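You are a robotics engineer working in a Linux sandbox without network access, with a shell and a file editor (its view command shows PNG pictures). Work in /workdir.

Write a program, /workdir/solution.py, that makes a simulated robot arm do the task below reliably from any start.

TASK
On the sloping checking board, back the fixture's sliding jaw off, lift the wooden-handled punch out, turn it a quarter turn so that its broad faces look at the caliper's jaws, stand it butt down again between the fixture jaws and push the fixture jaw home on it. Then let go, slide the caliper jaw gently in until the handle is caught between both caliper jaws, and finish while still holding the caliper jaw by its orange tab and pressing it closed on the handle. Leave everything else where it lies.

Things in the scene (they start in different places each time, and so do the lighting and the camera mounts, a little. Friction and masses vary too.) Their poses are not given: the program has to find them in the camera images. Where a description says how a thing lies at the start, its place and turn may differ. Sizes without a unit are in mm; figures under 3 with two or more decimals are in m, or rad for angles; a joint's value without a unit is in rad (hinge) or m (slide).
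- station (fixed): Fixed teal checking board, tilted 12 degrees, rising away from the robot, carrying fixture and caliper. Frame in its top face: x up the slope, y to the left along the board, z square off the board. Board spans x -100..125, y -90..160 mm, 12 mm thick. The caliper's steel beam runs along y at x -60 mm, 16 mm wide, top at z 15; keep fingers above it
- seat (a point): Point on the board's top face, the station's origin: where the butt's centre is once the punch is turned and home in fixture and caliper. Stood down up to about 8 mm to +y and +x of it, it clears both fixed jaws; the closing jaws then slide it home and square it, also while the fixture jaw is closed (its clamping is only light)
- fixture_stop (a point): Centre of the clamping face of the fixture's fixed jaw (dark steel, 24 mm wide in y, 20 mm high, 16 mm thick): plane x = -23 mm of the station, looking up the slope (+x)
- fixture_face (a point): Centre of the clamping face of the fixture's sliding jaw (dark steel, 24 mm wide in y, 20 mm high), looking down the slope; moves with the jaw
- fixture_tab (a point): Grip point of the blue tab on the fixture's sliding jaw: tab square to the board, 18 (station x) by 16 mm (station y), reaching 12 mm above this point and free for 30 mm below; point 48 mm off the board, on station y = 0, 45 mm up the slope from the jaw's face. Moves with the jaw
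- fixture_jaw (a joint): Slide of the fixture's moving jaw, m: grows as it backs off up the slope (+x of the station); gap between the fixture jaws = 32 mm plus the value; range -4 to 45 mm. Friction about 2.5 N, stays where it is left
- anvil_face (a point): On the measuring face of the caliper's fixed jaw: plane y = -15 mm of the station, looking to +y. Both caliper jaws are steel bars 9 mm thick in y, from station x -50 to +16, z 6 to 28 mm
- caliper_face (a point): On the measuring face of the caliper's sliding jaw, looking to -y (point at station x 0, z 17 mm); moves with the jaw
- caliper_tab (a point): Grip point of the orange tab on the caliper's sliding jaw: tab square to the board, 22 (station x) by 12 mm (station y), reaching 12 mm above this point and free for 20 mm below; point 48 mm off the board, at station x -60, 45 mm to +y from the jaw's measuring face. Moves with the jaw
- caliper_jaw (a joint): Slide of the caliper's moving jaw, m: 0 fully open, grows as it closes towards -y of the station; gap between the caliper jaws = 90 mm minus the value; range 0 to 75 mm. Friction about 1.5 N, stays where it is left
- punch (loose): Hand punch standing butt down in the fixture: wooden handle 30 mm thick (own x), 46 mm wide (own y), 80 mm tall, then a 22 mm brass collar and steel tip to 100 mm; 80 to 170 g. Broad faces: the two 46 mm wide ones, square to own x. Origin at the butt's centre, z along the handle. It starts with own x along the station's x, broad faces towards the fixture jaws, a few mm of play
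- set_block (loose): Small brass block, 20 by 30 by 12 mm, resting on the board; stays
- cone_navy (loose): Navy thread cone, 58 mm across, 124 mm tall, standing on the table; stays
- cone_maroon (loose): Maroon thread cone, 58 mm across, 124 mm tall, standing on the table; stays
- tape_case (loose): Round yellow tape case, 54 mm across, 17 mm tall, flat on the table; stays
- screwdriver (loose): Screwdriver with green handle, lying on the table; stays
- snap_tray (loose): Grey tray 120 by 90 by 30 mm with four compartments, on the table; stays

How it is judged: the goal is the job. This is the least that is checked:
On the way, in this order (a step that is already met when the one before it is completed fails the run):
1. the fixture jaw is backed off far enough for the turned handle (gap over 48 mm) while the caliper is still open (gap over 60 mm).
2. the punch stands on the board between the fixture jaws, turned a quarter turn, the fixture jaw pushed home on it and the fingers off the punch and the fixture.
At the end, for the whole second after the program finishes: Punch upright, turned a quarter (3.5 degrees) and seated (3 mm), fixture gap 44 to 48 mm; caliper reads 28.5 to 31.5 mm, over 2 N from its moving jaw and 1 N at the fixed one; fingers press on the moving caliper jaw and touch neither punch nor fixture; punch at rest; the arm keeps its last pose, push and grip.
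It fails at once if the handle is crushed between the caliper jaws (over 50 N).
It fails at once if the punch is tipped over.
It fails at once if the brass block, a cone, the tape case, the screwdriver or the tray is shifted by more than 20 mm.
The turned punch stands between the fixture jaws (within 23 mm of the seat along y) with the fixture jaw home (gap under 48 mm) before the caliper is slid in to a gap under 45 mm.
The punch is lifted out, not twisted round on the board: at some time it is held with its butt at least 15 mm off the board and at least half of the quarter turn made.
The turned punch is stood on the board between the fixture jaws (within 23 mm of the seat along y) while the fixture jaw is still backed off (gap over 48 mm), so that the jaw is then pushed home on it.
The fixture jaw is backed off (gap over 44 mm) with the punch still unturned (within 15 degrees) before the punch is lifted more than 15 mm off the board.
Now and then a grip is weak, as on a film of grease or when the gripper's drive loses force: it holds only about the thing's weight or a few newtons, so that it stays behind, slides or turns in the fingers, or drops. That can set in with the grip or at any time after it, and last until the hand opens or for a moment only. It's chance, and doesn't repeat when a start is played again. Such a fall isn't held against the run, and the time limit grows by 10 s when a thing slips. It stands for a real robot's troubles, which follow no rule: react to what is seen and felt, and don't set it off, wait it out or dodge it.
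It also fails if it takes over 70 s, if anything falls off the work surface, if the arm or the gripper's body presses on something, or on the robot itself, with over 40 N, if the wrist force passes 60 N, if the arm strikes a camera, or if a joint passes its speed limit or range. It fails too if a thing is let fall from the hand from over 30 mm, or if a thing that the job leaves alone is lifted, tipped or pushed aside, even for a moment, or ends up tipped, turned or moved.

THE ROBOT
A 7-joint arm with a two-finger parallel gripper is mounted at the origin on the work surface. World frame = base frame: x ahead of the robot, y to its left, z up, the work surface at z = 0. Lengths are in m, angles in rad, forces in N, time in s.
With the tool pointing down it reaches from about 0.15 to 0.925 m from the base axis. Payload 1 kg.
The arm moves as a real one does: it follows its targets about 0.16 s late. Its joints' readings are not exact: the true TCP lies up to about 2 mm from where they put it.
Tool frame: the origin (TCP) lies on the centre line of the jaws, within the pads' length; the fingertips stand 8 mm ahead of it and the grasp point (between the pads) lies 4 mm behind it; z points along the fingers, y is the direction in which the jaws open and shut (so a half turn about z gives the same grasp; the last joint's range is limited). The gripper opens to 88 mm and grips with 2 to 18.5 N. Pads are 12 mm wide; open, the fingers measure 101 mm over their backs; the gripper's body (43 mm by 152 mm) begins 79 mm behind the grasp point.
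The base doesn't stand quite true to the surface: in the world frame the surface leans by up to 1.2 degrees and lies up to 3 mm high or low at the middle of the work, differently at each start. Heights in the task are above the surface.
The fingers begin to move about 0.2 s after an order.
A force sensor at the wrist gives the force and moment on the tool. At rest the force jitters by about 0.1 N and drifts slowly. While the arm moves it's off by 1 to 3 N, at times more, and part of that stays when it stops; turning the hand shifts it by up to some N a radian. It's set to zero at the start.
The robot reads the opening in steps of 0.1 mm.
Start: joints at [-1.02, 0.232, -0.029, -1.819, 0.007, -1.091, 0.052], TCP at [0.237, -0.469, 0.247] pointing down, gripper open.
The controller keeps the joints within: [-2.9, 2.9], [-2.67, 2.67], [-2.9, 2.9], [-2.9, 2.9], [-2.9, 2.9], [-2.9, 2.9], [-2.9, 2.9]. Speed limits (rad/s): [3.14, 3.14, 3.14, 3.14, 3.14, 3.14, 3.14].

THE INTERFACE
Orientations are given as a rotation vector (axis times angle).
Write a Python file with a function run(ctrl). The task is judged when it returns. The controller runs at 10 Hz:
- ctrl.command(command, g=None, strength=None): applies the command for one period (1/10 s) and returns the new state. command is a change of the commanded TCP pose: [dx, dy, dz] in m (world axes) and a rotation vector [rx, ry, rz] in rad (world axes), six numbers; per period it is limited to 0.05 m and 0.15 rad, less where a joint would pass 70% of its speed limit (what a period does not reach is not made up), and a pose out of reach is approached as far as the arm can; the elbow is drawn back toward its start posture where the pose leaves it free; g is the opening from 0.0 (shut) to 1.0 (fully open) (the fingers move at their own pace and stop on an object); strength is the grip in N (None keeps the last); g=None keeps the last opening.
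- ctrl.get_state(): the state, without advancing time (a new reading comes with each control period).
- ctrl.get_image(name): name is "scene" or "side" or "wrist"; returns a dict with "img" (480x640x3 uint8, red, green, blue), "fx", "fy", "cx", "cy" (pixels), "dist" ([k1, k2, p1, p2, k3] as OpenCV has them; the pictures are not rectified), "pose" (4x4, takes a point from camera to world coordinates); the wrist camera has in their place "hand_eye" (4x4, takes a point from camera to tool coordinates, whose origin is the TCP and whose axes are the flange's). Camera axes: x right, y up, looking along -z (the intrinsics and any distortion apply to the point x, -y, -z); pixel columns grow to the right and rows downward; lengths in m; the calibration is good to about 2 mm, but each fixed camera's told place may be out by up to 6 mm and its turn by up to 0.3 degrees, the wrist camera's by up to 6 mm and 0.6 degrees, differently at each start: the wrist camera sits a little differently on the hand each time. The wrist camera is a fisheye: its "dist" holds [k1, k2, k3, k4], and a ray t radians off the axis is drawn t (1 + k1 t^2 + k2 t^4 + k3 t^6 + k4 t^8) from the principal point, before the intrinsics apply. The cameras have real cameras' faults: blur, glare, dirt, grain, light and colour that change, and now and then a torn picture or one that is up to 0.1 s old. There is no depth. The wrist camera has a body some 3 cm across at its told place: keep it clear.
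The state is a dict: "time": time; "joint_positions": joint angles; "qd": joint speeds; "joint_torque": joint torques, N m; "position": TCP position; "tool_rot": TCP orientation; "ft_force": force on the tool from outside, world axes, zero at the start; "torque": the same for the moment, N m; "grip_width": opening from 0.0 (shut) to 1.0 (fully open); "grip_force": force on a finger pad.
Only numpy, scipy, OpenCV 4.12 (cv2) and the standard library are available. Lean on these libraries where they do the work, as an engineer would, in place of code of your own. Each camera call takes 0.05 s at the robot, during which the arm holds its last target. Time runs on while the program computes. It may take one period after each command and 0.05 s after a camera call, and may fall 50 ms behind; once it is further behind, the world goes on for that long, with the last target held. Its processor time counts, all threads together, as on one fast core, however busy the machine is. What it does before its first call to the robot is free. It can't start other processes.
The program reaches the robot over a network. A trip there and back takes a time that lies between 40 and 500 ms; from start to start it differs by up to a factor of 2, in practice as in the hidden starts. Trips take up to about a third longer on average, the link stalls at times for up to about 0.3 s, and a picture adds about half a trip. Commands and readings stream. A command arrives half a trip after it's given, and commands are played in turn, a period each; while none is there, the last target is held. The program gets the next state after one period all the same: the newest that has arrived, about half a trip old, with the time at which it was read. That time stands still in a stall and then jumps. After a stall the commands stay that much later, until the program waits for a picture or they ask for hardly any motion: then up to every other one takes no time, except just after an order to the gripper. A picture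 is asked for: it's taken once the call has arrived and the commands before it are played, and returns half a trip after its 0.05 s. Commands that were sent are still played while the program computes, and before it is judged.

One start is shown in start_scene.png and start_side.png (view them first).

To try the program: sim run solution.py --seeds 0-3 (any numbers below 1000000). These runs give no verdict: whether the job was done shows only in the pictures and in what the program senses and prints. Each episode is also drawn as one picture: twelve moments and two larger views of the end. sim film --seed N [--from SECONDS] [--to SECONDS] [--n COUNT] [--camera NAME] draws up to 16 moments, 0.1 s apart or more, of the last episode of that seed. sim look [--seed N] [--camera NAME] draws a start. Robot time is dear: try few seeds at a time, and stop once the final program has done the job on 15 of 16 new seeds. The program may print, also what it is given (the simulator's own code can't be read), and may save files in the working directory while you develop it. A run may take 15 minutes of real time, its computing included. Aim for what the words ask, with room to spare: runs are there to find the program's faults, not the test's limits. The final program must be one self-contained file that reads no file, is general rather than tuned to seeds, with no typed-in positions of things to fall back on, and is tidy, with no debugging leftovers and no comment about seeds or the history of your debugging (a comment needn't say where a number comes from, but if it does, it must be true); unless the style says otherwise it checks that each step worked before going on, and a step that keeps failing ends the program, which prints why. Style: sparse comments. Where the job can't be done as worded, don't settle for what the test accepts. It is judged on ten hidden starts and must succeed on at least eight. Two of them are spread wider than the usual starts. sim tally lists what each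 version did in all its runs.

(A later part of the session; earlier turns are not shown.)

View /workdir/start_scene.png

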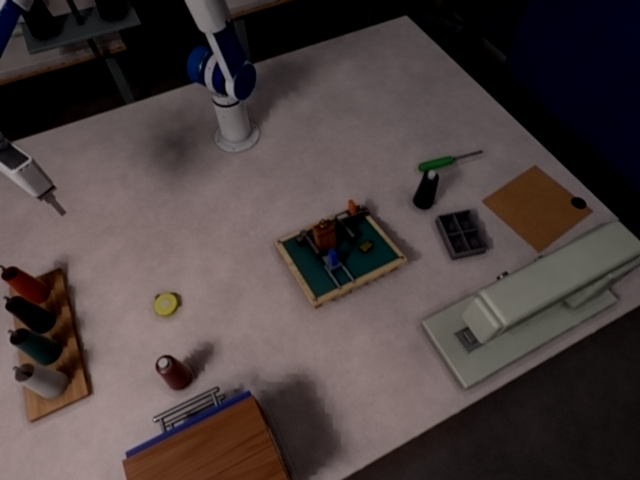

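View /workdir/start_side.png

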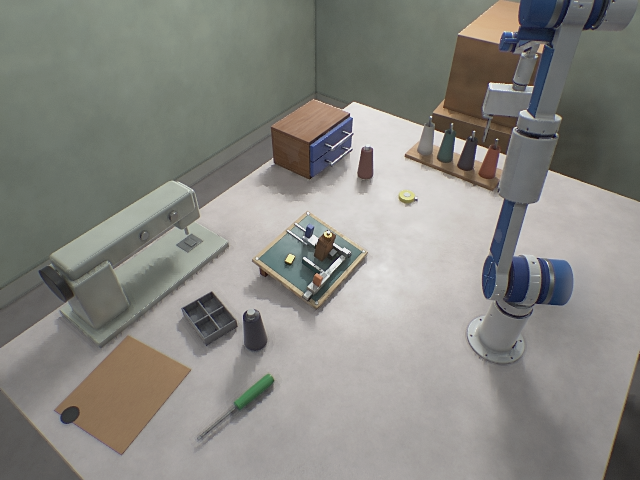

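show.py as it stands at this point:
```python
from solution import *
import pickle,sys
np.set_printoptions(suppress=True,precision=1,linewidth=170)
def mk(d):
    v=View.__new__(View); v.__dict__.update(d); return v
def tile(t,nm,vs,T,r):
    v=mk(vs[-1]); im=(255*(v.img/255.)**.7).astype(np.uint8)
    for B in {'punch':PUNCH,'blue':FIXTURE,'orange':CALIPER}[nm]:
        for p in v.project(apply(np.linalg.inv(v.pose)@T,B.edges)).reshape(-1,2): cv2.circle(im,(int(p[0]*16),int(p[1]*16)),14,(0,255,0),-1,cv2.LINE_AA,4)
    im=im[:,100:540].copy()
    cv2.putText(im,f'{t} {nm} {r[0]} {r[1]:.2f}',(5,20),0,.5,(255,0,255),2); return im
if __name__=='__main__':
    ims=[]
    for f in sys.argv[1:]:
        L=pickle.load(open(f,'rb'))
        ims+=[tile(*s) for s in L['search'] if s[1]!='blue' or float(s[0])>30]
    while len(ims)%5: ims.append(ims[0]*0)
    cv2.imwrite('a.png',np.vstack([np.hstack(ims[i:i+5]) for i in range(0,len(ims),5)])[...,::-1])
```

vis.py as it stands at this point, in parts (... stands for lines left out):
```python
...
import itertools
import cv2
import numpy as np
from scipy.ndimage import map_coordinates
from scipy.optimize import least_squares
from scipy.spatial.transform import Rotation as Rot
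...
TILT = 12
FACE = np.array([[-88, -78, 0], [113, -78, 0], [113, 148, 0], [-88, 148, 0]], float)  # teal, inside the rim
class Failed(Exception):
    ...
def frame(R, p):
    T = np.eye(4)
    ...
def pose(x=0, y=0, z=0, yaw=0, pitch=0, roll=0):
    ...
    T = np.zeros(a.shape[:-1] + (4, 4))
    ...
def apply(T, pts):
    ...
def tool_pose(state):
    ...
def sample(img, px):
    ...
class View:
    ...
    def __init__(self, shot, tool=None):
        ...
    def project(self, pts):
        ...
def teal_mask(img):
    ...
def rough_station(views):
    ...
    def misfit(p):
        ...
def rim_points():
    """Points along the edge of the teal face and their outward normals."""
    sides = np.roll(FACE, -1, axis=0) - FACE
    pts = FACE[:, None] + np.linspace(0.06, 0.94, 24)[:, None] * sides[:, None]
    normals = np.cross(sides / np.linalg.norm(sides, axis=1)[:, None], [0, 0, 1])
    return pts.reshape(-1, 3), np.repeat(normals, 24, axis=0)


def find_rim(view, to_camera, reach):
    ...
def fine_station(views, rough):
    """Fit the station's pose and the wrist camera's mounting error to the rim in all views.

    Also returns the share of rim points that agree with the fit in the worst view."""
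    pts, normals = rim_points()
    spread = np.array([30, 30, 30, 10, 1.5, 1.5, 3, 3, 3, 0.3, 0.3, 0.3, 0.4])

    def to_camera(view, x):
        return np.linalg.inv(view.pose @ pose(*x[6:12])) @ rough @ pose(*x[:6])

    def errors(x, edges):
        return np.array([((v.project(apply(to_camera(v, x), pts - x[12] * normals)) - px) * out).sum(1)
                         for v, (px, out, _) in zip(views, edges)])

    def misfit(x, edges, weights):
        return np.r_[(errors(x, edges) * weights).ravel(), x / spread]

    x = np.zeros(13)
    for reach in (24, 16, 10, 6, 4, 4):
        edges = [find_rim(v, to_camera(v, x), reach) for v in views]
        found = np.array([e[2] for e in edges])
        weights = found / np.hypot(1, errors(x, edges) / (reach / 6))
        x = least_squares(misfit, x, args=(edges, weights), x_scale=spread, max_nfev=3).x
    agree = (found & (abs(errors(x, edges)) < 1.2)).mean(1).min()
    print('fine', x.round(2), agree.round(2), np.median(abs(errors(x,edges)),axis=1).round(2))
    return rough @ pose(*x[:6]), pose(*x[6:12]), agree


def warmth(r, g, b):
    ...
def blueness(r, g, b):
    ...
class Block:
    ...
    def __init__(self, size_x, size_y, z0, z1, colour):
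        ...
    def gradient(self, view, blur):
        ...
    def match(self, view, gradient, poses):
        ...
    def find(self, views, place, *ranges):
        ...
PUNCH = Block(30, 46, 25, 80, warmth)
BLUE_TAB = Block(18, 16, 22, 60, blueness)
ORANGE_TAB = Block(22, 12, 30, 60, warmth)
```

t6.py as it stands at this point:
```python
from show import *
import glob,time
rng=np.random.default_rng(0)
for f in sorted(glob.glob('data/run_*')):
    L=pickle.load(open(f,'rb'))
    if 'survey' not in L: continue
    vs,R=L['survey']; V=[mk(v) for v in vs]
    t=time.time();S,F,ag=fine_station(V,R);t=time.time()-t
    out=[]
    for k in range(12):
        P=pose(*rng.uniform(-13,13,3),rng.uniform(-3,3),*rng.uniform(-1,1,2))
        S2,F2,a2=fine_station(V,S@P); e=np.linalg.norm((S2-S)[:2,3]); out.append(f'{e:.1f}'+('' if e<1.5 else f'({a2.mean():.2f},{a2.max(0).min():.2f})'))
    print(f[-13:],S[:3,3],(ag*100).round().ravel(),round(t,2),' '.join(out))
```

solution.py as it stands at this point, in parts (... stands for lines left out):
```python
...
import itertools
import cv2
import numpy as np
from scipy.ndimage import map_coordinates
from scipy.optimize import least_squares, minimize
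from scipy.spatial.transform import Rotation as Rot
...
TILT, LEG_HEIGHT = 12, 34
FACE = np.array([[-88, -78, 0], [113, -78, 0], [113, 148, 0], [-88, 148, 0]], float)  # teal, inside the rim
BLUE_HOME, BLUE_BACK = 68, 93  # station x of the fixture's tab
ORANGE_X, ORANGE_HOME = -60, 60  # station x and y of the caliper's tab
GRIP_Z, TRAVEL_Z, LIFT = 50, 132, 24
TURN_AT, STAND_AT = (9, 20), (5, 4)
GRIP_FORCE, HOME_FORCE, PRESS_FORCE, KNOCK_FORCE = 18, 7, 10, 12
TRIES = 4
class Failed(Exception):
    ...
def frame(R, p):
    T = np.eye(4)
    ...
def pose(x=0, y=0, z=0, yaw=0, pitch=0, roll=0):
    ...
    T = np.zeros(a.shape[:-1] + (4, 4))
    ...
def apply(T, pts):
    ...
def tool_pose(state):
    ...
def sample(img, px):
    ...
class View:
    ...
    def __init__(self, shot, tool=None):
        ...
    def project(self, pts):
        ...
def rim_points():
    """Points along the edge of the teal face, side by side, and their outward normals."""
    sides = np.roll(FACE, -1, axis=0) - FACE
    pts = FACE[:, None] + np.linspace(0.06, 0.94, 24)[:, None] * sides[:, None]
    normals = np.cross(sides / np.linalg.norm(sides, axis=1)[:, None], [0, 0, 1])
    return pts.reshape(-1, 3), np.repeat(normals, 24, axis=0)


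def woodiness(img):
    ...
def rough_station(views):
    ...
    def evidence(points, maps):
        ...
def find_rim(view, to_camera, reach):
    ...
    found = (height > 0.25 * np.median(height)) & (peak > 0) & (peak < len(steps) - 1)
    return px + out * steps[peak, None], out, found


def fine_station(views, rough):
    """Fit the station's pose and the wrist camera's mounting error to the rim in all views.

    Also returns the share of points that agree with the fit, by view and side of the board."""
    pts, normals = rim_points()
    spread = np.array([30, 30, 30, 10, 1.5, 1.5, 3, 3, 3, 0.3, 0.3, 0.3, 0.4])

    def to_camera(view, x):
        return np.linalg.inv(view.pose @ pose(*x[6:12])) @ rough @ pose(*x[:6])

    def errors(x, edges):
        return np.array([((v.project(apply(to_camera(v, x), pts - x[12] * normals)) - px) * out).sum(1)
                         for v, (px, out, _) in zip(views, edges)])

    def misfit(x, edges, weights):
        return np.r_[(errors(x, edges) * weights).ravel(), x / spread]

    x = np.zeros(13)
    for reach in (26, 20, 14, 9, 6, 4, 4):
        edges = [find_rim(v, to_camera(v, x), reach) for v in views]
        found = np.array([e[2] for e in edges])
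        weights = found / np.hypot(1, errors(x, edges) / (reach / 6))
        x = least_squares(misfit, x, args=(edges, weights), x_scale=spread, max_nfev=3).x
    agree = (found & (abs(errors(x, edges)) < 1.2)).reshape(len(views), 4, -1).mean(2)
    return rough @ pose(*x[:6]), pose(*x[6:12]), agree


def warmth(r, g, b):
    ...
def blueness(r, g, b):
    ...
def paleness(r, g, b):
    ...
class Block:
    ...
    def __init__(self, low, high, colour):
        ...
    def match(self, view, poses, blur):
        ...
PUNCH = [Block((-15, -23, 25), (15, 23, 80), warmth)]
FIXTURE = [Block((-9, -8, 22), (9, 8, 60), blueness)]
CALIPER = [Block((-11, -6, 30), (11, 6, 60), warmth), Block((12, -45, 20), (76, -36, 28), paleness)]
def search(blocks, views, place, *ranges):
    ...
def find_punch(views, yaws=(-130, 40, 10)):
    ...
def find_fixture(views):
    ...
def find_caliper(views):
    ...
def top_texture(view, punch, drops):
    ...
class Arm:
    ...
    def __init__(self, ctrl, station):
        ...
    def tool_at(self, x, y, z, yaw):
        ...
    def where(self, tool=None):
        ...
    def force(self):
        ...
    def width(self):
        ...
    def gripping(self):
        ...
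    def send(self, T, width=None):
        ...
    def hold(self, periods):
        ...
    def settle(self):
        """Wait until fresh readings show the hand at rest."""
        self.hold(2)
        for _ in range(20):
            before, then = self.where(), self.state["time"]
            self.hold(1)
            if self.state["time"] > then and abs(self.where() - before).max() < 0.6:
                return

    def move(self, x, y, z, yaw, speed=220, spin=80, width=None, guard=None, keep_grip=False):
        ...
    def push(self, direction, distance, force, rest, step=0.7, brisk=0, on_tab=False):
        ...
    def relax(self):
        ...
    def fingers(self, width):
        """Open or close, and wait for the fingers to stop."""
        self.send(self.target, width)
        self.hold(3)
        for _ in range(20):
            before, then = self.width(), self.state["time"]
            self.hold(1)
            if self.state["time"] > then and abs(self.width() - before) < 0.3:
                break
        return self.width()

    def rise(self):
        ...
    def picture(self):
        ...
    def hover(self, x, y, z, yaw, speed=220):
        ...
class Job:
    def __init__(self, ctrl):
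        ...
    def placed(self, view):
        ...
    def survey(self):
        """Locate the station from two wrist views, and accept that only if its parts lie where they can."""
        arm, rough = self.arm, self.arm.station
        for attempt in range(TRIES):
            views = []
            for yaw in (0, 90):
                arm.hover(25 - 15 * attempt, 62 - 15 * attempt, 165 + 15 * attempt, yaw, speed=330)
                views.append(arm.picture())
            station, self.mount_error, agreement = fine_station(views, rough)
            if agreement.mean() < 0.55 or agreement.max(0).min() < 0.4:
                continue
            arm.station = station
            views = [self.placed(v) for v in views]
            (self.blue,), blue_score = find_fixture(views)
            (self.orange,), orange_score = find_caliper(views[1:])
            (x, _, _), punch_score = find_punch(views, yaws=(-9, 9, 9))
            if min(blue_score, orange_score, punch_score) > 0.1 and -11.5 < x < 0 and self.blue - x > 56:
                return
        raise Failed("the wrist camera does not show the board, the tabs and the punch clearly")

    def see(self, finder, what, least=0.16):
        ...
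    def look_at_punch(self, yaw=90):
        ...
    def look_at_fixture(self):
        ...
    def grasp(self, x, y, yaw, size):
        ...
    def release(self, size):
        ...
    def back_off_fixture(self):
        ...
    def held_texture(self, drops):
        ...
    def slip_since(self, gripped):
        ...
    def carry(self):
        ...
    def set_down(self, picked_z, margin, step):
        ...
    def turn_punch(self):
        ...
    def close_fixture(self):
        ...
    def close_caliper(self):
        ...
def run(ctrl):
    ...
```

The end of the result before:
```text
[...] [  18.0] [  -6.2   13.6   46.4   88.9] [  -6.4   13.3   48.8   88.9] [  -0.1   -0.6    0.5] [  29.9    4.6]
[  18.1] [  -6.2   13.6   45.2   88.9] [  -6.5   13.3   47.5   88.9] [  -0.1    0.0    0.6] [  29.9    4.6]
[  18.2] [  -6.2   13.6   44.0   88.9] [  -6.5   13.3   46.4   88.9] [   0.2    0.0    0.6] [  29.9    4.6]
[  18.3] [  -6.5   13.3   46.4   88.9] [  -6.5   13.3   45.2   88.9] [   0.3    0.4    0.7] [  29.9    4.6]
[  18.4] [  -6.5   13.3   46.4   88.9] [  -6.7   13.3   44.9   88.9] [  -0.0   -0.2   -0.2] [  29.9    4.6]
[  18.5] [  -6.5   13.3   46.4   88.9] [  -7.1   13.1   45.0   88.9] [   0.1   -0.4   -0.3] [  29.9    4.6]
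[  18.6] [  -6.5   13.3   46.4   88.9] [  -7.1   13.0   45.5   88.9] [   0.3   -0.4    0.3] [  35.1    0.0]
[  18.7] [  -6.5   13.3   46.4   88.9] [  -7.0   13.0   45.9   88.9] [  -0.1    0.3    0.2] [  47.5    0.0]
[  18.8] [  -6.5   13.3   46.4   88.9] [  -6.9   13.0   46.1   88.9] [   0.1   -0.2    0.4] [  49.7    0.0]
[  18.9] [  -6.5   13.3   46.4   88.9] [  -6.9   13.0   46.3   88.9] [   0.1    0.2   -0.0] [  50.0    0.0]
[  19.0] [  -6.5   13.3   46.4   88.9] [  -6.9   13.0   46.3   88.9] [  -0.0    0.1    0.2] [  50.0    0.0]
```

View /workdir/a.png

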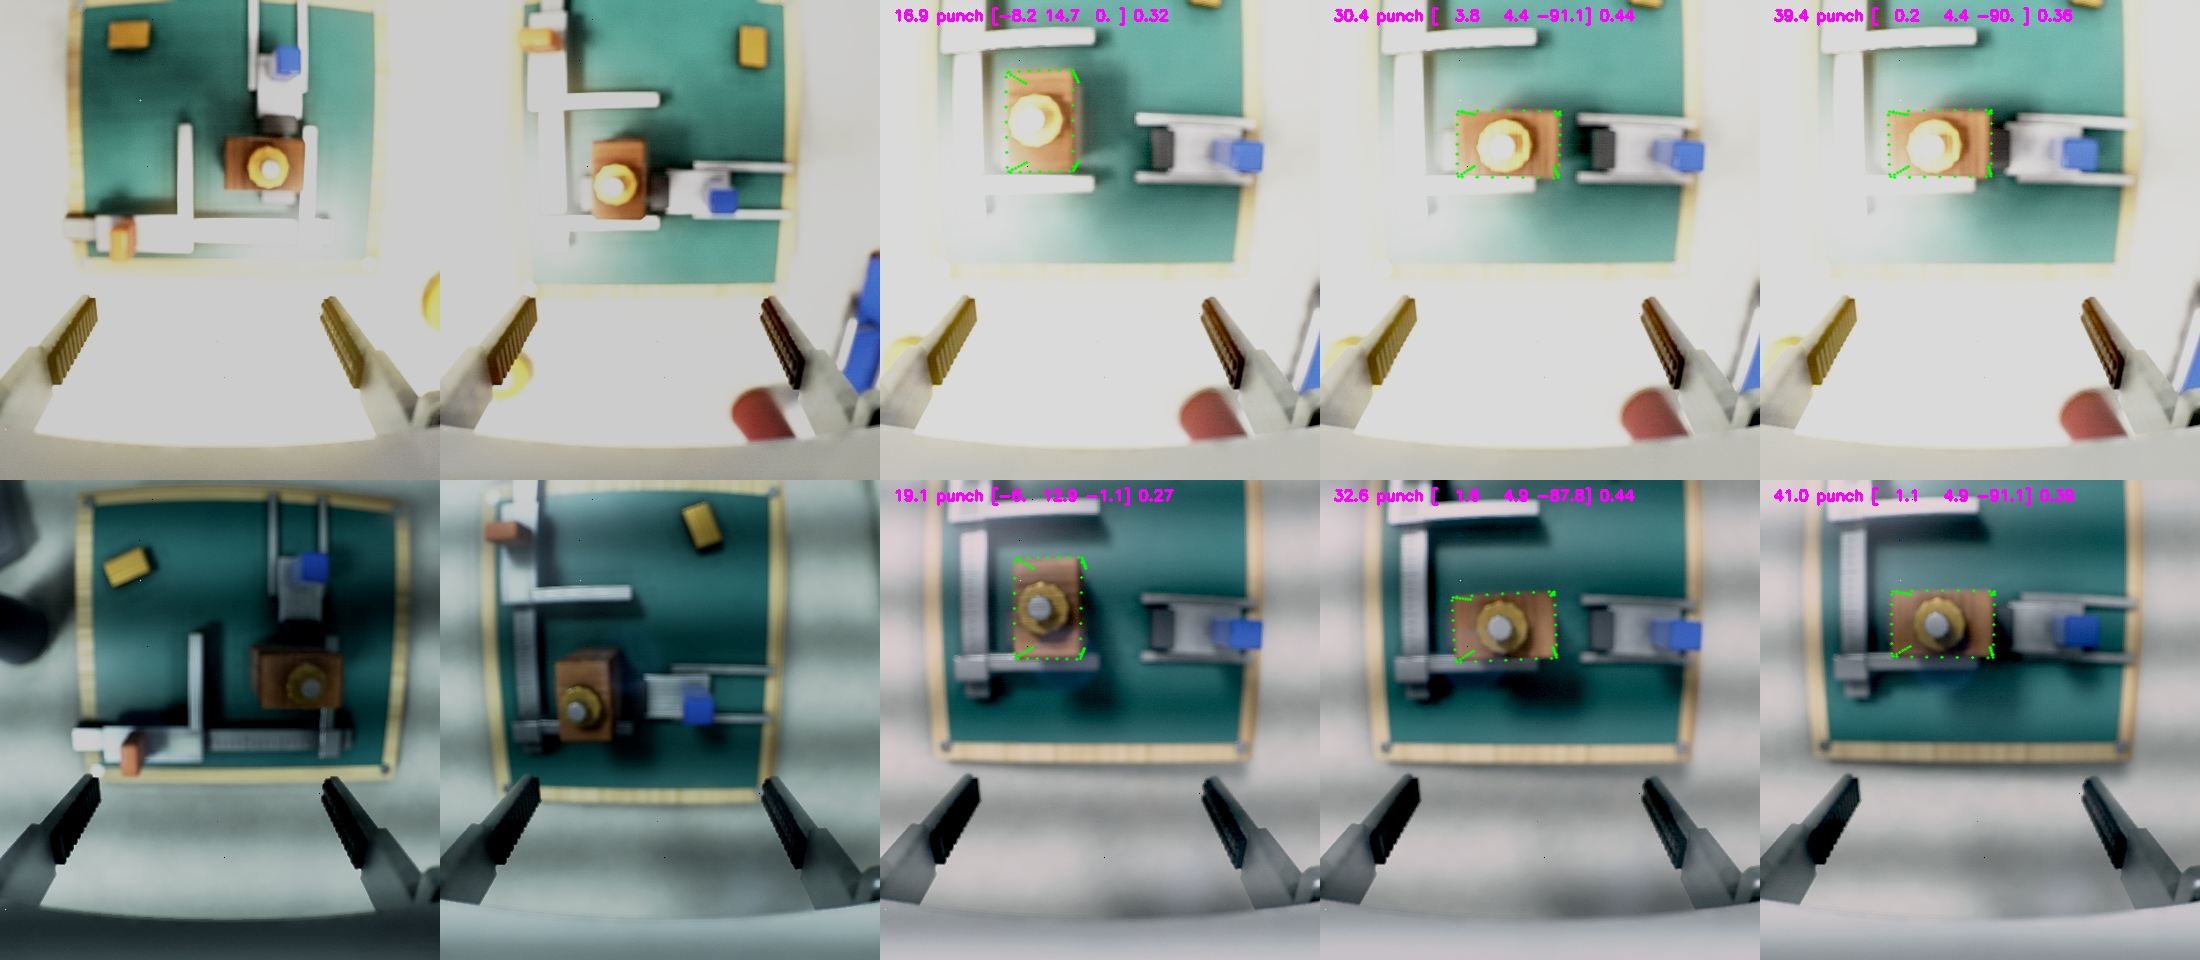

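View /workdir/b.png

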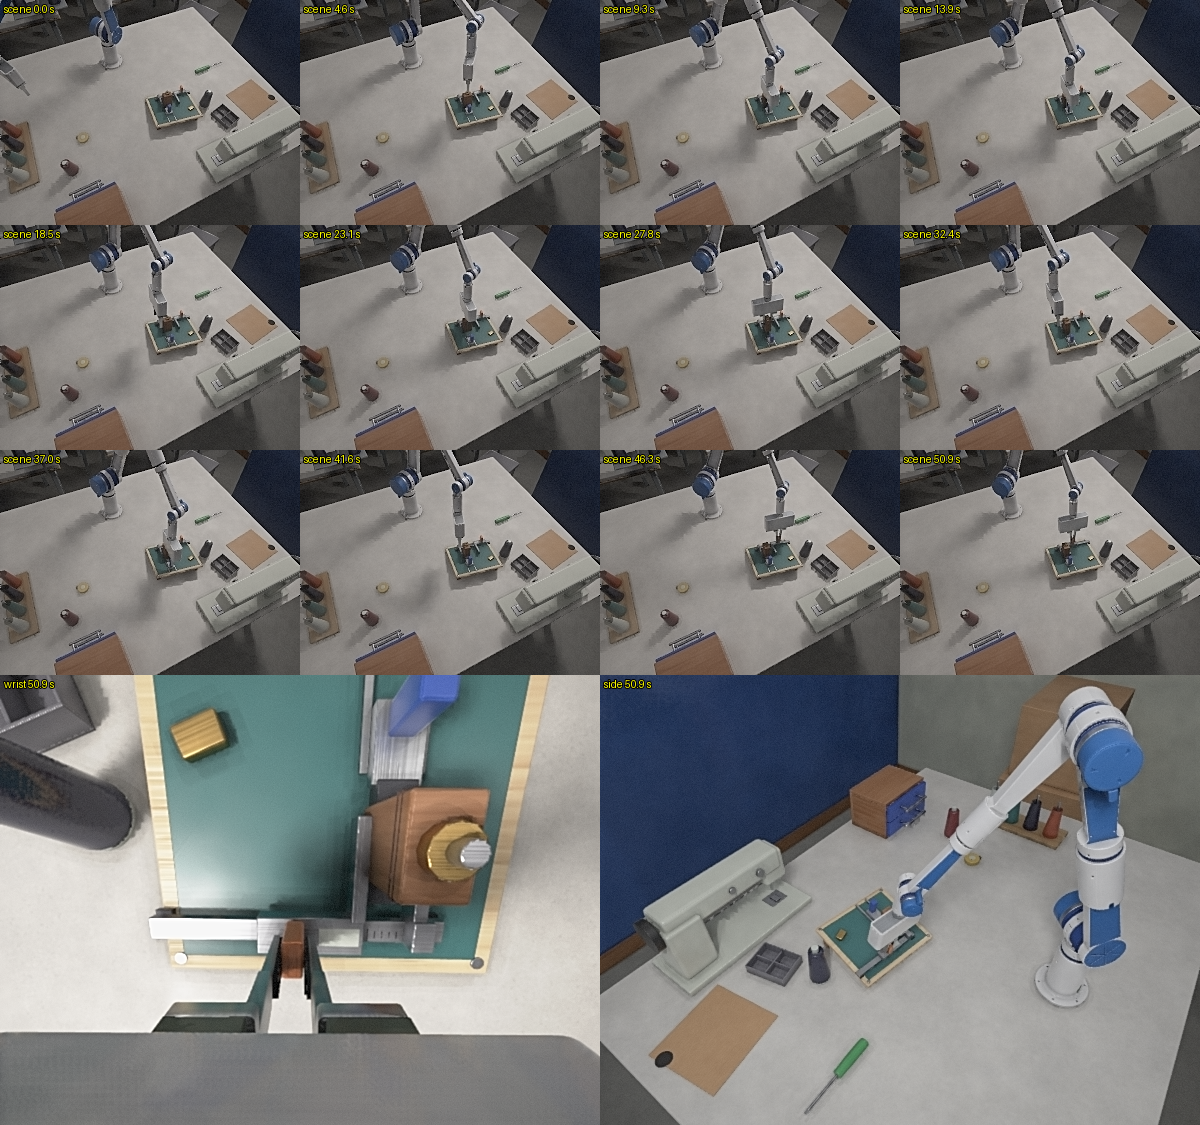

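```bash
cd /workdir; python3 - <<'E'
s=open('solution.py').read()
def rep(a,b):
    global s
    assert s.count(a)==1,a
    s=s.replace(a,b)
rep('''        self.hold(3)
        for _ in range(20):
            before, then = self.width(), self.state["time"]
            self.hold(1)
            if self.state["time"] > then and abs(self.width() - before) < 0.3:
                break
''','''        self.hold(3)
        for _ in range(20):
            before, then = self.width(), self.state["time"]
            self.hold(1)
            arrived = abs(self.width() - width) < 3 or (width == 0 and self.state["grip_force"] > 1)
            if arrived and self.state["time"] > then and abs(self.width() - before) < 0.5:
                break
''')
rep('''            if self.state["time"] > then and abs(self.where() - before).max() < 0.6:
''','''            arrived = abs(self.where() - self.where(self.target)).max() < 4
            if arrived and self.state["time"] > then and abs(self.where() - before).max() < 0.6:
''')
rep("if agreement.mean() < 0.55 or agreement.max(0).min() < 0.4:","if agreement < 0.55:")
rep('''the share of points that agree with the fit, by view and side of the board."""''','''the share of rim points that agree with the fit in the worse view."""''')
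rep(".reshape(len(views), 4, -1).mean(2)\n",".mean(1).min()\n")
rep("(self.blue,), blue_score = find_fixture(views)","(self.blue, off_rail), blue_score = search(FIXTURE, views, pose, (49, 79, 2), (-12, 12, 2))")
rep('''            if min(blue_score, orange_score, punch_score) > 0.1 and -11.5 < x < 0 and self.blue - x > 56:
''','''            in_fixture = x > -11.5 and x < 0 and self.blue - x > 56
            if min(blue_score, orange_score, punch_score) > 0.1 and in_fixture and abs(off_rail) < 3.5:
''')
rep("x > -11.5 and x < 0","-11.5 < x < 0")
rep("Points along the edge of the teal face, side by side, and","Points along the edge of the teal face and")
open('solution.py','w').write(s)
E
python3 - <<'E'
from show import *
import glob
for f in sorted(glob.glob('data/run_*')):
    L=pickle.load(open(f,'rb'))
    if not L['search']: continue
    V=[mk(v) for v in L['search'][0][2]]
    print(search(FIXTURE,V,pose,(49,79,2),(-12,12,2)),find_punch(V,(-9,9,9)))
E
cat > inj2.py <<'E'

class _Weak:
    # drops the grip to 2 N in the second blue-tab grip and the first orange-tab grip
    def __init__(s,c): s.c,s.n,s.t0,s.on,s.was=c,{18:0,12:0},None,False,False
    def get_image(s,n): return s.c.get_image(n)
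    def get_state(s): return s.c.get_state()
    def command(s,d,g=None,strength=None):
        st=s.c.get_state(); now=st['grip_force']>10
        if now and not s.was:
            for w,k in ((18,2),(12,1)):
                if abs(st['grip_width']*88-w)<1:
                    s.n[w]+=1
                    if s.n[w]==k: s.t0=st['time']+(0.7 if w==18 else 2.6)
        s.was=now
        if g is not None and g>.2: s.on=False
        if s.t0 and st['time']>s.t0: s.on=True; s.t0=None; print(_t(),'INJECT')
        return s.c.command(d,g,2 if s.on else strength)
_run2=run
def run(ctrl): _run2(_Weak(ctrl))
E
cat solution.py dbg.py inj2.py > dev_tab.py; sim run dev_tab.py --seeds 120
```

```text
(array([57.9, -1.3]), np.float64(0.31953930159193167)) (array([-6.4, 18.7,  0. ]), np.float64(0.47179638616141495))
(array([59.7, -0.7]), np.float64(0.5970380123973931)) (array([-6. , 15.1, -1. ]), np.float64(0.4414898193129143))
(array([59.2, -0.4]), np.float64(0.5975237827316251)) (array([-6.4, 15.1, -1. ]), np.float64(0.4464328547899826))
(array([58.1, -0.7]), np.float64(0.5423143465762061)) (array([-6.9, 16.9, -3. ]), np.float64(0.5815692588207582))
(array([59.,  0.]), np.float64(0.5231766307265167)) (array([-7.3, 15.6, -2. ]), np.float64(0.4889240317267796))
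(array([57.2, -0.7]), np.float64(0.46830363142420384)) (array([-6.9, 14.7, -2. ]), np.float64(0.43010446710084205))
(array([57.4, -0.9]), np.float64(0.588320647728963)) (array([-7.8, 13.8, -2. ]), np.float64(0.35589161226716826))
(array([58.8, -0.2]), np.float64(0.4804984463085191)) (array([-6.4, 18.2, -3. ]), np.float64(0.4218821742456851))
(array([57. , -1.3]), np.float64(0.47561058691540825)) (array([-6.9, 20. ,  0. ]), np.float64(0.31158669717463416))
(array([57.7, -0.7]), np.float64(0.542246865627099)) (array([-7.3, 12.4,  0. ]), np.float64(0.5363351347369564))
(array([58.3,  0. ]), np.float64(0.42793797149841417)) (array([-6.9, 12.9, -1. ]), np.float64(0.464557088446411))
(array([59. , -0.4]), np.float64(0.5471159786637144)) (array([-6.4, 12.4, -2. ]), np.float64(0.4247210525990473))
(array([56.6, -0.9]), np.float64(0.4545014341392788)) (array([-6.4, 15.1, -1. ]), np.float64(0.40490524266904554))
(array([58.8, -0.4]), np.float64(0.5207580316374627)) (array([-7.3, 19.1, -2. ]), np.float64(0.46534339595277285))
(array([56.1,  1.1]), np.float64(0.30643716284135003)) (array([-6.9, 16.9,  0. ]), np.float64(0.3470768663279301))
seed 120: ran (56.13 s, 0.61 s of it while the program computed)
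  peaks (forces smoothed over 0.04 s; joint_speed as a share of its limit): {'wrist_N': 14.58, 'joint_speed': 0.52}
  printed:
      4.9 station [ 492.8 -187.9   29.5] [  4.9 -11.3   0.3] cam [ 2.4 -0.3 -0.1] agree [72.]
      4.9  see blue [55.7  0. ] 0.24
      5.0  see orange [106.3] 0.17
      5.0  see punch [-7.3 17.8 -4. ] 0.2
      8.0 grasp [55.7  0.  90.  18. ] True F [ 0.1  0.2 -0.4] w 17.9 18.0
      9.1  creep (1, 0, 0) False at [86.2  0.2 50.  90.1] F [-3.8  0.2  0.4] w 17.9
     12.2  see punch [-7.3 16.9  0. ] 0.32
     12.3  see blue [94.5] 0.37
     15.8 grasp [-6.3 16.9 90.  30. ] True F [-0.2  0.5 -0.4] w 29.8 18.0
     17.6  slip 0 score 0.93 dFz -0.83
     20.1  slip -2 score 0.36 dFz -0.66
     22.1  creep (0, 0, -1) True at [ 4.3  3.7 50.3 -0. ] F [-1.   1.   4.8] w 29.8
     25.7  see punch [  1.1   4.9 -90. ] 0.42
     29.4 grasp [94.5  0.  90.  18. ] True F [-0.5  0.   0.3] w 17.9 18.0
     30.1 INJECT
     30.4  creep (-1, 0, 0) False at [75.6 -0.2 49.6 90.1] F [ 2.8 -2.2 -1.1] w 18.0
     33.4  see punch [  2.    4.9 -90. ] 0.4
     33.5  see blue [73.5] 0.4
     36.8 grasp [73.5  0.  90.  18. ] True F [-0.9 -1.1  4.3] w 17.9 18.0
     38.2  creep (-1, 0, 0) True at [68.2 -0.2 50.1 90.1] F [ 8.2 -2.7 -6.4] w 17.9
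     40.8  see punch [  1.1   4.9 -90. ] 0.39
     41.0  see blue [70.2] 0.4
     45.1 grasp [-60.  106.3   0.   12. ] True F [ 0.1 -0.7 -3.3] w 11.9 18.0
     47.7 INJECT
     47.8  creep (0, -1, 0) False at [-60.2  60.   50.    0.1] F [0.8 3.9 0.1] w 12.1
     50.0  see orange [60.7] 0.19
     53.0 grasp [-60.   60.7   0.   12. ] True F [ 0.2 -0.4 -0. ] w 11.9 18.0
     54.3  creep (0, -1, 0) True at [-60.5  59.9  49.9   0.4] F [ 1.1 11.1  6.4] w 12.0
    done: holding the caliper closed on the handle with 11 N
     54.7 data/run_220392903.pkl
seed 120 drawn, picture: /workdir/pics/film_56_120.png
1 run
```

```bash
cd /workdir; cat solution.py; awk 'length>120' solution.py
```

```text
"""Turn the punch a quarter turn in its fixture, then close the caliper on its handle."""
import itertools

import cv2
import numpy as np
from scipy.ndimage import map_coordinates
from scipy.optimize import least_squares, minimize
from scipy.spatial.transform import Rotation as Rot

cv2.setNumThreads(1)

# Lengths are in mm; angles are in degrees unless they are rotation vectors.
TILT, LEG_HEIGHT = 12, 34
FACE = np.array([[-88, -78, 0], [113, -78, 0], [113, 148, 0], [-88, 148, 0]], float)  # teal, inside the rim
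BLUE_HOME, BLUE_BACK = 68, 93  # station x of the fixture's tab
ORANGE_X, ORANGE_HOME = -60, 60  # station x and y of the caliper's tab
GRIP_Z, TRAVEL_Z, LIFT = 50, 132, 24
TURN_AT, STAND_AT = (9, 20), (5, 4)
GRIP_FORCE, HOME_FORCE, PRESS_FORCE, KNOCK_FORCE = 18, 7, 10, 12
TRIES = 4


class Failed(Exception):
    pass


def frame(R, p):
    T = np.eye(4)
    T[:3, :3], T[:3, 3] = R, p
    return T


def pose(x=0, y=0, z=0, yaw=0, pitch=0, roll=0):
    """One 4x4 pose, or a stack of them if any argument is an array."""
    a = np.stack(np.broadcast_arrays(x, y, z, yaw, pitch, roll), -1).astype(float)
    T = np.zeros(a.shape[:-1] + (4, 4))
    T[..., :3, :3] = Rot.from_euler("ZYX", a[..., 3:], degrees=True).as_matrix()
    T[..., :3, 3], T[..., 3, 3] = a[..., :3], 1
    return T


def apply(T, pts):
    return pts @ T[:3, :3].T + T[:3, 3]


def tool_pose(state):
    return frame(Rot.from_rotvec(state["tool_rot"]).as_matrix(), 1000 * np.asarray(state["position"]))


def sample(img, px):
    return map_coordinates(img, [px[..., 1], px[..., 0]], order=1)


class View:
    """A picture with its calibration; `tool` is the hand's pose for a wrist picture."""

    def __init__(self, shot, tool=None):
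        self.img, self.tool = shot["img"], tool
        self.K = np.array([[shot["fx"], 0, shot["cx"]], [0, shot["fy"], shot["cy"]], [0, 0, 1.0]])
        self.dist = np.asarray(shot["dist"], float)
        told = np.asarray(shot["pose" if tool is None else "hand_eye"])
        mount = frame(told[:3, :3] * [1, -1, -1], 1000 * told[:3, 3])
        self.pose = mount if tool is None else tool @ mount

    def project(self, pts):
        """Pixels of points given in OpenCV camera axes."""
        flat = np.ascontiguousarray(pts, float).reshape(-1, 1, 3)
        if self.tool is None:
            px = cv2.projectPoints(flat, np.zeros(3), np.zeros(3), self.K, self.dist)[0]
        else:
            px = cv2.fisheye.distortPoints(flat[..., :2] / flat[..., 2:], self.K, self.dist)
        return px.reshape(pts.shape[:-1] + (2,))


def rim_points():
    """Points along the edge of the teal face and their outward normals."""
    sides = np.roll(FACE, -1, axis=0) - FACE
    pts = FACE[:, None] + np.linspace(0.06, 0.94, 24)[:, None] * sides[:, None]
    normals = np.cross(sides / np.linalg.norm(sides, axis=1)[:, None], [0, 0, 1])
    return pts.reshape(-1, 3), np.repeat(normals, 24, axis=0)


def woodiness(img):
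    r, g, b = cv2.split(cv2.GaussianBlur(img.astype(np.float32), (0, 0), 1.0))
    return (r - b) / (r + g + b + 40)


def rough_station(views):
    """Station pose from the thin wooden rim as the fixed cameras see it, and how well it fits."""
    pts, normals = rim_points()
    rim = pts + 6 * normals
    disc = cv2.getStructuringElement(cv2.MORPH_ELLIPSE, (11, 11))
    bands = [np.tanh(cv2.morphologyEx(woodiness(v.img), cv2.MORPH_TOPHAT, disc) / 0.06) for v in views]

    def evidence(points, maps):
        return np.mean([sample(m, v.project(apply(np.linalg.inv(v.pose), points))) for v, m in zip(views, maps)], 0)

    # Slide the rim, at every turn, through a grid of cells over the table.
    cell, pad = 8, 24
    grid = np.moveaxis(np.mgrid[80:1050:cell, -640:640:cell, 0:72:cell], 0, -1)
    soft = [cv2.GaussianBlur(b, (0, 0), 2.5) for b in bands]
    volume = evidence(grid, soft)
    nx, ny = np.array(volume.shape[:2]) - 2 * pad
    yaws = np.arange(-70, 71, 4)
    votes = np.zeros((len(yaws), nx, ny))
    for vote, yaw in zip(votes, yaws):
        for i, j, k in np.rint(apply(pose(0, 0, LEG_HEIGHT, yaw, -TILT), rim) / cell).astype(int):
            vote += volume[pad + i:pad + i + nx, pad + j:pad + j + ny, k]
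    turn, i, j = np.unravel_index(votes.argmax(), votes.shape)
    start = np.r_[grid[pad + i, pad + j, 0, :2], LEG_HEIGHT, yaws[turn]]
    fit = minimize(lambda p: -evidence(apply(pose(*p, -TILT), rim), soft).mean(), start, method="Nelder-Mead",
                   options={"initial_simplex": start + np.r_[np.zeros((1, 4)), np.diag([4, 4, 4, 2])], "maxfev": 100})
    return pose(*fit.x, -TILT), -fit.fun


def find_rim(view, to_camera, reach):
    """Search across the predicted edge for the step from teal to wood."""
    pts, normals = rim_points()
    px = view.project(apply(to_camera, pts))
    along = view.project(apply(to_camera, pts + np.cross([0, 0, 1], normals))) - px
    along /= np.linalg.norm(along, axis=1)[:, None]
    out = along[:, ::-1] * [-1, 1]
    steps = np.arange(-reach, reach + 0.1, 0.25)
    strip = (px[:, None, None] + steps[:, None, None] * out[:, None, None]
             + np.array([-2, 0, 2])[:, None] * along[:, None, None])
    # Colour tells the rim's inner edge from its outer one; brightness places it more exactly.
    level = woodiness(view.img) if reach > 6 else cv2.GaussianBlur(view.img[..., 0].astype(np.float32), (0, 0), 1.0)
    gap = out[:, None, None] * max(1, reach / 6)
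    slope = (sample(level, strip + gap) - sample(level, strip - gap)).mean(2)
    peak, height = slope.argmax(1), slope.max(1)
    found = (height > 0.25 * np.median(height)) & (peak > 0) & (peak < len(steps) - 1)
    return px + out * steps[peak, None], out, found


def fine_station(views, rough):
    """Fit the station's pose and the wrist camera's mounting error to the rim in all views.

    Also returns the share of rim points that agree with the fit in the worse view."""
    pts, normals = rim_points()
    spread = np.array([30, 30, 30, 10, 1.5, 1.5, 3, 3, 3, 0.3, 0.3, 0.3, 0.4])

    def to_camera(view, x):
        return np.linalg.inv(view.pose @ pose(*x[6:12])) @ rough @ pose(*x[:6])

    def errors(x, edges):
        return np.array([((v.project(apply(to_camera(v, x), pts - x[12] * normals)) - px) * out).sum(1)
                         for v, (px, out, _) in zip(views, edges)])

    def misfit(x, edges, weights):
        return np.r_[(errors(x, edges) * weights).ravel(), x / spread]

    x = np.zeros(13)
    for reach in (26, 20, 14, 9, 6, 4, 4):
        edges = [find_rim(v, to_camera(v, x), reach) for v in views]
        found = np.array([e[2] for e in edges])
        weights = found / np.hypot(1, errors(x, edges) / (reach / 6))
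        x = least_squares(misfit, x, args=(edges, weights), x_scale=spread, max_nfev=3).x
    agree = (found & (abs(errors(x, edges)) < 1.2)).mean(1).min()
    return rough @ pose(*x[:6]), pose(*x[6:12]), agree


def warmth(r, g, b):
    return np.clip((2 * r - g - b) / (r + g + b + 40), 0.05, 0.45)


def blueness(r, g, b):
    return np.clip((2 * b - g - np.maximum(g, r) - np.maximum(r - g, 0)) / (r + g + b + 40), 0.05, 0.45)


def paleness(r, g, b):
    return 0.25 * np.log(r + 20)


class Block:
    """A box whose outline is matched to the edges of a colour measure."""

    def __init__(self, low, high, colour):
        self.colour = colour
        self.centre, self.half = np.add(high, low) / 2, np.subtract(high, low) / 2
        normals = np.r_[np.eye(3), -np.eye(3)[:2]]
        self.faces = np.array([(a, b) for a, b in itertools.combinations(normals, 2) if a @ b == 0])
        run = np.linspace(-0.9, 0.9, 7)[:, None]
        self.edges = np.array([self.centre + self.half * (a + b + run * np.cross(a, b)) for a, b in self.faces])

    def match(self, view, poses, blur):
        tint = self.colour(*cv2.split(cv2.GaussianBlur(view.img.astype(np.float32), (0, 0), 0.8)))
        tint = cv2.GaussianBlur(tint, (0, 0), blur)
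        gx, gy = (cv2.Sobel(tint, cv2.CV_32F, d, 1 - d, scale=blur) for d in (1, 0))
        T = np.linalg.inv(view.pose) @ poses
        R, t = T[:, :3, :3], T[:, :3, 3]
        eye = -np.einsum("nji,nj->ni", R, t) - self.centre
        seen = np.einsum("ni,efi->nef", eye, self.faces) > abs(self.faces) @ self.half
        outline = seen[..., 0].astype(float) - seen[..., 1]
        px = view.project(self.edges @ R.transpose(0, 2, 1)[:, None] + t[:, None, None])
        along = np.gradient(px, axis=2)
        length = np.linalg.norm(along, axis=3) + 1e-6
        across = (sample(gx, px) * along[..., 1] - sample(gy, px) * along[..., 0]) / length
        weight = np.sqrt(length) * outline[..., None]
        return (np.tanh(across) * weight).sum((1, 2)) / abs(weight).sum((1, 2))


PUNCH = [Block((-15, -23, 25), (15, 23, 80), warmth)]
FIXTURE = [Block((-9, -8, 22), (9, 8, 60), blueness)]
CALIPER = [Block((-11, -6, 30), (11, 6, 60), warmth), Block((12, -45, 20), (76, -36, 28), paleness)]


def search(blocks, views, place, *ranges):
    """The arguments of `place`, each within (low, high, step), that fit the views best, and their score."""
    axes = [np.arange(low, high + step / 2, step) for low, high, step in ranges]
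    steps = np.array([r[2] for r in ranges], float)
    for blur in (4, 2, 1.2):
        grid = np.array(list(itertools.product(*axes)))
        poses = place(*grid.T)
        score = np.mean([b.match(v, poses, blur) for b in blocks for v in views], axis=0)
        best = grid[score.argmax()]
        steps /= 3
        axes = [b + s * np.arange(-4, 5) for b, s in zip(best, steps)]
    return best, score.max()


def find_punch(views, yaws=(-130, 40, 10)):
    return search(PUNCH, views, lambda x, y, a: pose(x, y, 0, a), (-14, 30, 4), (-4, 44, 4), yaws)


def find_fixture(views):
    return search(FIXTURE, views, pose, (49, 100, 1.5))


def find_caliper(views):
    return search(CALIPER, views, lambda y: pose(ORANGE_X, y), (44, 121, 1.5))


def top_texture(view, punch, drops):
    """Normalised texture of the punch's top, had it slid down from pose `punch` by each of `drops`."""
    r, g, b = cv2.split(cv2.GaussianBlur(view.img.astype(np.float32), (0, 0), 1.5))
    total = r + g + b + 20
    top = np.mgrid[-12:12.1:1, -14:36:0.5, 80:81].reshape(3, -1).T
    px = view.project(apply(np.linalg.inv(view.pose) @ punch, top - np.reshape(drops, (-1, 1, 1)) * [0, 0, 1]))
    patch = np.array([sample(c - cv2.GaussianBlur(c, (0, 0), 6), px)
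                      for c in (np.log(total), (r - g) / total, (g - b) / total)])
    patch -= patch.mean(2, keepdims=True)
    return patch / (np.linalg.norm(patch, axis=2, keepdims=True) + 1e-9)


class Arm:
    """Moves the grasp point in the station's frame, fingers square to the board."""

    def __init__(self, ctrl, station):
        self.ctrl, self.station = ctrl, station
        self.state = ctrl.get_state()
        self.target = tool_pose(self.state)

    def tool_at(self, x, y, z, yaw):
        return self.station @ pose(x, y, z - 4, yaw, 0, 180)

    def where(self, tool=None):
        """(x, y, z, yaw) of the hand as measured, or of a given tool pose."""
        T = np.linalg.inv(self.station) @ (tool_pose(self.state) if tool is None else tool)
        return np.r_[T[:3, 3] + [0, 0, 4], np.degrees(np.arctan2(T[1, 0], T[0, 0]))]

    def force(self):
        return self.station[:3, :3].T @ self.state["ft_force"]

    def width(self):
        return 88 * self.state["grip_width"]

    def gripping(self):
        return self.state["grip_force"] > GRIP_FORCE / 2

    def send(self, T, width=None):
        turn = Rot.from_matrix(T[:3, :3] @ self.target[:3, :3].T).as_rotvec()
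        step = np.r_[(T[:3, 3] - self.target[:3, 3]) / 1000, turn]
        self.state = self.ctrl.command(step, None if width is None else width / 88, GRIP_FORCE)
        self.target = T

    def hold(self, periods):
        """Stay put; returns the mean force felt."""
        felt = []
        for _ in range(periods):
            self.send(self.target)
            felt.append(self.force())
        return np.mean(felt, axis=0)

    def settle(self):
        """Wait until fresh readings show the hand at rest."""
        self.hold(2)
        for _ in range(20):
            before, then = self.where(), self.state["time"]
            self.hold(1)
            arrived = abs(self.where() - self.where(self.target)).max() < 4
            if arrived and self.state["time"] > then and abs(self.where() - before).max() < 0.6:
                return

    def move(self, x, y, z, yaw, speed=220, spin=80, width=None, guard=None, keep_grip=False):
        """Straight move with eased ends. Stops and returns False if it meets `guard` newtons,
        or, with `keep_grip`, if the grip gives way."""
        start, goal, rest = self.target, self.tool_at(x, y, z, yaw), self.force()
        shift = goal[:3, 3] - start[:3, 3]
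        ahead = self.station[:3, :3].T @ shift / max(np.linalg.norm(shift), 1)
        turn = Rot.from_matrix(goal[:3, :3] @ start[:3, :3].T).as_rotvec()
        seconds = max(np.linalg.norm(shift) / speed, np.degrees(np.linalg.norm(turn)) / spin, 0.1)
        pace = np.convolve(np.ones(int(np.ceil(10 * seconds))), np.ones(3))
        for u in np.cumsum(pace) / pace.sum():
            self.send(frame(Rot.from_rotvec(u * turn).as_matrix() @ start[:3, :3], start[:3, 3] + u * shift), width)
            load = rest - self.force()
            blocked = guard and max(load @ ahead, np.linalg.norm(load) / 2) > guard
            if blocked or (keep_grip and not self.gripping()):
                self.relax()
                return False
        return True

    def push(self, direction, distance, force, rest, step=0.7, brisk=0, on_tab=False):
        """Advance along `direction`, the first `brisk` mm quickly, until it resists with `force` more
        than at `rest`; False if it never does. On a tab, yield across the slide and stop if the grip fails."""
        direction, gone = np.array(direction, float), 0
        while gone < distance and (self.gripping() or not on_tab):
            load = self.force() - rest
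            felt = -load @ direction
            if felt > force and (rest - self.hold(2)) @ direction > force:
                return True
            advance = np.clip(min(gone + 1.2, (brisk - gone) / 2), step, 4) if felt < 0.75 * force else 0.6 * step
            shift = advance * direction + on_tab * 0.02 * (load + felt * direction)
            self.send(frame(self.target[:3, :3], self.target[:3, 3] + self.station[:3, :3] @ shift))
            gone += advance
        return False

    def relax(self):
        """Stop pushing: aim at where the hand is."""
        self.send(self.tool_at(*self.where()))

    def fingers(self, width):
        """Open or close, and wait for the fingers to stop."""
        self.send(self.target, width)
        self.hold(3)
        for _ in range(20):
            before, then = self.width(), self.state["time"]
            self.hold(1)
            arrived = abs(self.width() - width) < 3 or (width == 0 and self.state["grip_force"] > 1)
            if arrived and self.state["time"] > then and abs(self.width() - before) < 0.5:
                break
        return self.width()

    def rise(self):
        x, y, _, yaw = self.where(self.target)
        self.move(x, y, TRAVEL_Z, yaw)

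    def picture(self):
        shot = self.ctrl.get_image("wrist")
        self.state = self.ctrl.get_state()
        return View(shot, tool_pose(self.state))

    def hover(self, x, y, z, yaw, speed=220):
        """Bring the wrist camera over (x, y) with the fingers open."""
        back = pose(yaw=yaw)[:2, 0] * 69
        self.move(x - back[0], y - back[1], z, yaw, speed, width=88)
        self.settle()
        self.target = tool_pose(self.state)


class Job:
    def __init__(self, ctrl):
        for _ in range(TRIES):
            station, score = rough_station([View(ctrl.get_image(name)) for name in ("scene", "side")])
            if score > 0.25:
                break
        else:
            raise Failed("the fixed cameras do not show the board")
        self.arm = Arm(ctrl, station)
        self.mount_error = np.eye(4)

    def placed(self, view):
        """Refer a wrist view to the station and white-balance it on the table at its sides."""
        view.pose = np.linalg.inv(self.arm.station) @ view.pose @ self.mount_error
        table = np.r_[view.img[:360:4, :130:4], view.img[:360:4, -130::4]].reshape(-1, 3) + 1.0
        tint = np.clip(np.median(table / table.mean(1, keepdims=True), axis=0), 0.85, 1.15)
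        view.img = view.img / tint.astype(np.float32)
        return view

    def survey(self):
        """Locate the station from two wrist views, and accept that only if its parts lie where they can."""
        arm, rough = self.arm, self.arm.station
        for attempt in range(TRIES):
            views = []
            for yaw in (0, 90):
                arm.hover(25 - 15 * attempt, 62 - 15 * attempt, 165 + 15 * attempt, yaw, speed=330)
                views.append(arm.picture())
            station, self.mount_error, agreement = fine_station(views, rough)
            if agreement < 0.55:
                continue
            arm.station = station
            views = [self.placed(v) for v in views]
            (self.blue, off_rail), blue_score = search(FIXTURE, views, pose, (49, 79, 2), (-12, 12, 2))
            (self.orange,), orange_score = find_caliper(views[1:])
            (x, _, _), punch_score = find_punch(views, yaws=(-9, 9, 9))
            in_fixture = -11.5 < x < 0 and self.blue - x > 56
            if min(blue_score, orange_score, punch_score) > 0.1 and in_fixture and abs(off_rail) < 3.5:
                return
        raise Failed("the wrist camera does not show the board, the tabs and the punch clearly")

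    def see(self, finder, what, least=0.16):
        for _ in range(TRIES):
            found, score = finder([self.placed(self.arm.picture())])
            if score > least:
                return found
        raise Failed(f"cannot see {what}")

    def look_at_punch(self, yaw=90):
        self.arm.hover(15, 12, TRAVEL_Z, yaw)
        self.punch = self.see(find_punch, "the punch standing on the board")

    def look_at_fixture(self):
        self.look_at_punch()
        (self.blue,) = self.see(find_fixture, "the fixture's tab", 0.1)

    def grasp(self, x, y, yaw, size):
        """Come down around a thing `size` thick and close on it; comes away empty if that fails."""
        arm = self.arm
        arm.move(x, y, TRAVEL_Z, yaw, width=size + 22)
        arm.settle()
        if arm.move(x, y, GRIP_Z, yaw, speed=110, guard=KNOCK_FORCE):
            arm.settle()
            self.rest = arm.hold(2)
            if abs(arm.fingers(0) - size) < 3 and arm.gripping():
                return True
        print("no firm grip; letting go")
        self.release(size)
        return False

    def release(self, size):
        self.arm.relax()
        self.arm.fingers(size + 20)
        self.arm.rise()

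    def back_off_fixture(self):
        for _ in range(TRIES):
            if self.grasp(self.blue, 0, 90, 18):
                travel = BLUE_BACK - self.blue
                self.arm.push((1, 0, 0), travel, KNOCK_FORCE, self.rest, brisk=travel + 4, on_tab=True)
                self.arm.settle()
                self.release(18)
            self.look_at_fixture()
            if self.blue > BLUE_BACK - 5:
                return
        raise Failed("the fixture jaw will not back off")

    def held_texture(self, drops):
        self.arm.settle()
        view = self.placed(self.arm.picture())
        x, y, z, yaw = self.arm.where()
        return top_texture(view, pose(x, y, z - GRIP_Z, yaw - 90), drops)

    def slip_since(self, gripped):
        """How far the punch has slid down the fingers, by sight or, in poor light, by its weight."""
        drops = np.arange(-12, 36)
        likeness = (self.held_texture(drops) * gripped).sum(2).mean(0)
        if likeness.max() > 0.25:
            return drops[likeness.argmax()]
        return 0 if (self.rest - self.arm.hold(3))[2] > 0.4 else LIFT

    def carry(self):
        """Lift the gripped punch, turn it and stand it down; False if it slipped before it was turned."""
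        arm = self.arm
        x, y, z, yaw = arm.where(arm.target)
        gripped = self.held_texture([0])
        # It turns where it clears all four jaws, so that it would land flat if it slipped.
        turn_at = TURN_AT[0], min(TURN_AT[1], (self.orange - ORANGE_HOME) / 2)
        lift = [(x + 1.5, y, z + LIFT, yaw)]
        turn = [(*turn_at, z + LIFT, 0.85 * yaw), (*turn_at, z + LIFT, 0)]
        for leg in (lift, turn):
            clear = all(arm.move(*point, speed=50, spin=60, guard=KNOCK_FORCE, keep_grip=True) for point in leg)
            slip = self.slip_since(gripped)
            if not clear or abs(slip) > 5:
                print(f"the punch is not held as it was (slipped {slip} mm); setting it down")
                self.set_down(z, abs(slip) + 3, step=1.2)
                return False
        arm.move(*STAND_AT, z + 12, 0, speed=45, guard=5, keep_grip=True)
        self.set_down(z, max(slip, 0) + 1, step=0.5)
        return True

    def set_down(self, picked_z, margin, step):
        """Feel for the board from `margin` above the height at which the punch was picked, and let go."""
        arm = self.arm
        x, y, z, yaw = arm.where(arm.target)
        z = min(z, picked_z + margin)
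        touching = arm.force()[2] - self.rest[2] > 3
        if not touching and arm.move(x, y, z, yaw, speed=35, guard=5):
            arm.settle()
            arm.push((0, 0, -1), z - picked_z + 5, 1.5, self.rest, step)
        self.release(30)

    def turn_punch(self):
        carried = False
        for _ in range(TRIES):
            x, y, yaw = self.punch
            if self.grasp(x + 1, y, yaw + 90, 30):  # a little clear of the fixed jaw
                carried |= self.carry()
            self.look_at_punch(90 if carried else self.arm.where()[3])
            x, y, yaw = self.punch
            if carried and -2.5 < x < 11 and -2.5 < y < 10 and abs(yaw + 90) < 9:
                return
        raise Failed("the punch could not be stood turned between the fixture jaws")

    def close_fixture(self):
        arm = self.arm
        for _ in range(TRIES):
            home = False
            if self.grasp(self.blue, 0, 90, 18):
                travel = self.blue - BLUE_HOME
                home = arm.push((-1, 0, 0), travel + 12, HOME_FORCE, self.rest,
                                brisk=travel - self.punch[0], on_tab=True)
                home = home and abs(arm.where()[0] - BLUE_HOME) < 3.5
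                self.release(18)
            self.look_at_fixture()
            x, _, yaw = self.punch
            if home and abs(self.blue - BLUE_HOME) < 4 and abs(x) < 3 and abs(yaw + 90) < 5:
                return
        raise Failed("the fixture jaw will not go home on the punch")

    def close_caliper(self):
        arm = self.arm
        for _ in range(TRIES):
            if self.grasp(ORANGE_X, self.orange, 0, 12):
                travel = self.orange - ORANGE_HOME
                if arm.push((0, -1, 0), travel + 16, PRESS_FORCE, self.rest,
                            brisk=travel - self.punch[1] - 2, on_tab=True):
                    press = (arm.hold(4) - self.rest)[1]
                    if press > 0.8 * PRESS_FORCE and arm.gripping() and abs(arm.where()[1] - ORANGE_HOME) < 3.5:
                        return press
                self.release(12)
            arm.hover(-30, 70, TRAVEL_Z, 0)
            (self.orange,) = self.see(find_caliper, "the caliper's tab", 0.1)
        raise Failed("the caliper jaw will not close on the handle")


def run(ctrl):
    try:
        job = Job(ctrl)
        job.survey()
        job.back_off_fixture()
        job.turn_punch()
        job.close_fixture()
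        press = job.close_caliper()
        print(f"done: holding the caliper closed on the handle with {press:.0f} N")
    except Failed as reason:
        print("stopped:", reason)
```

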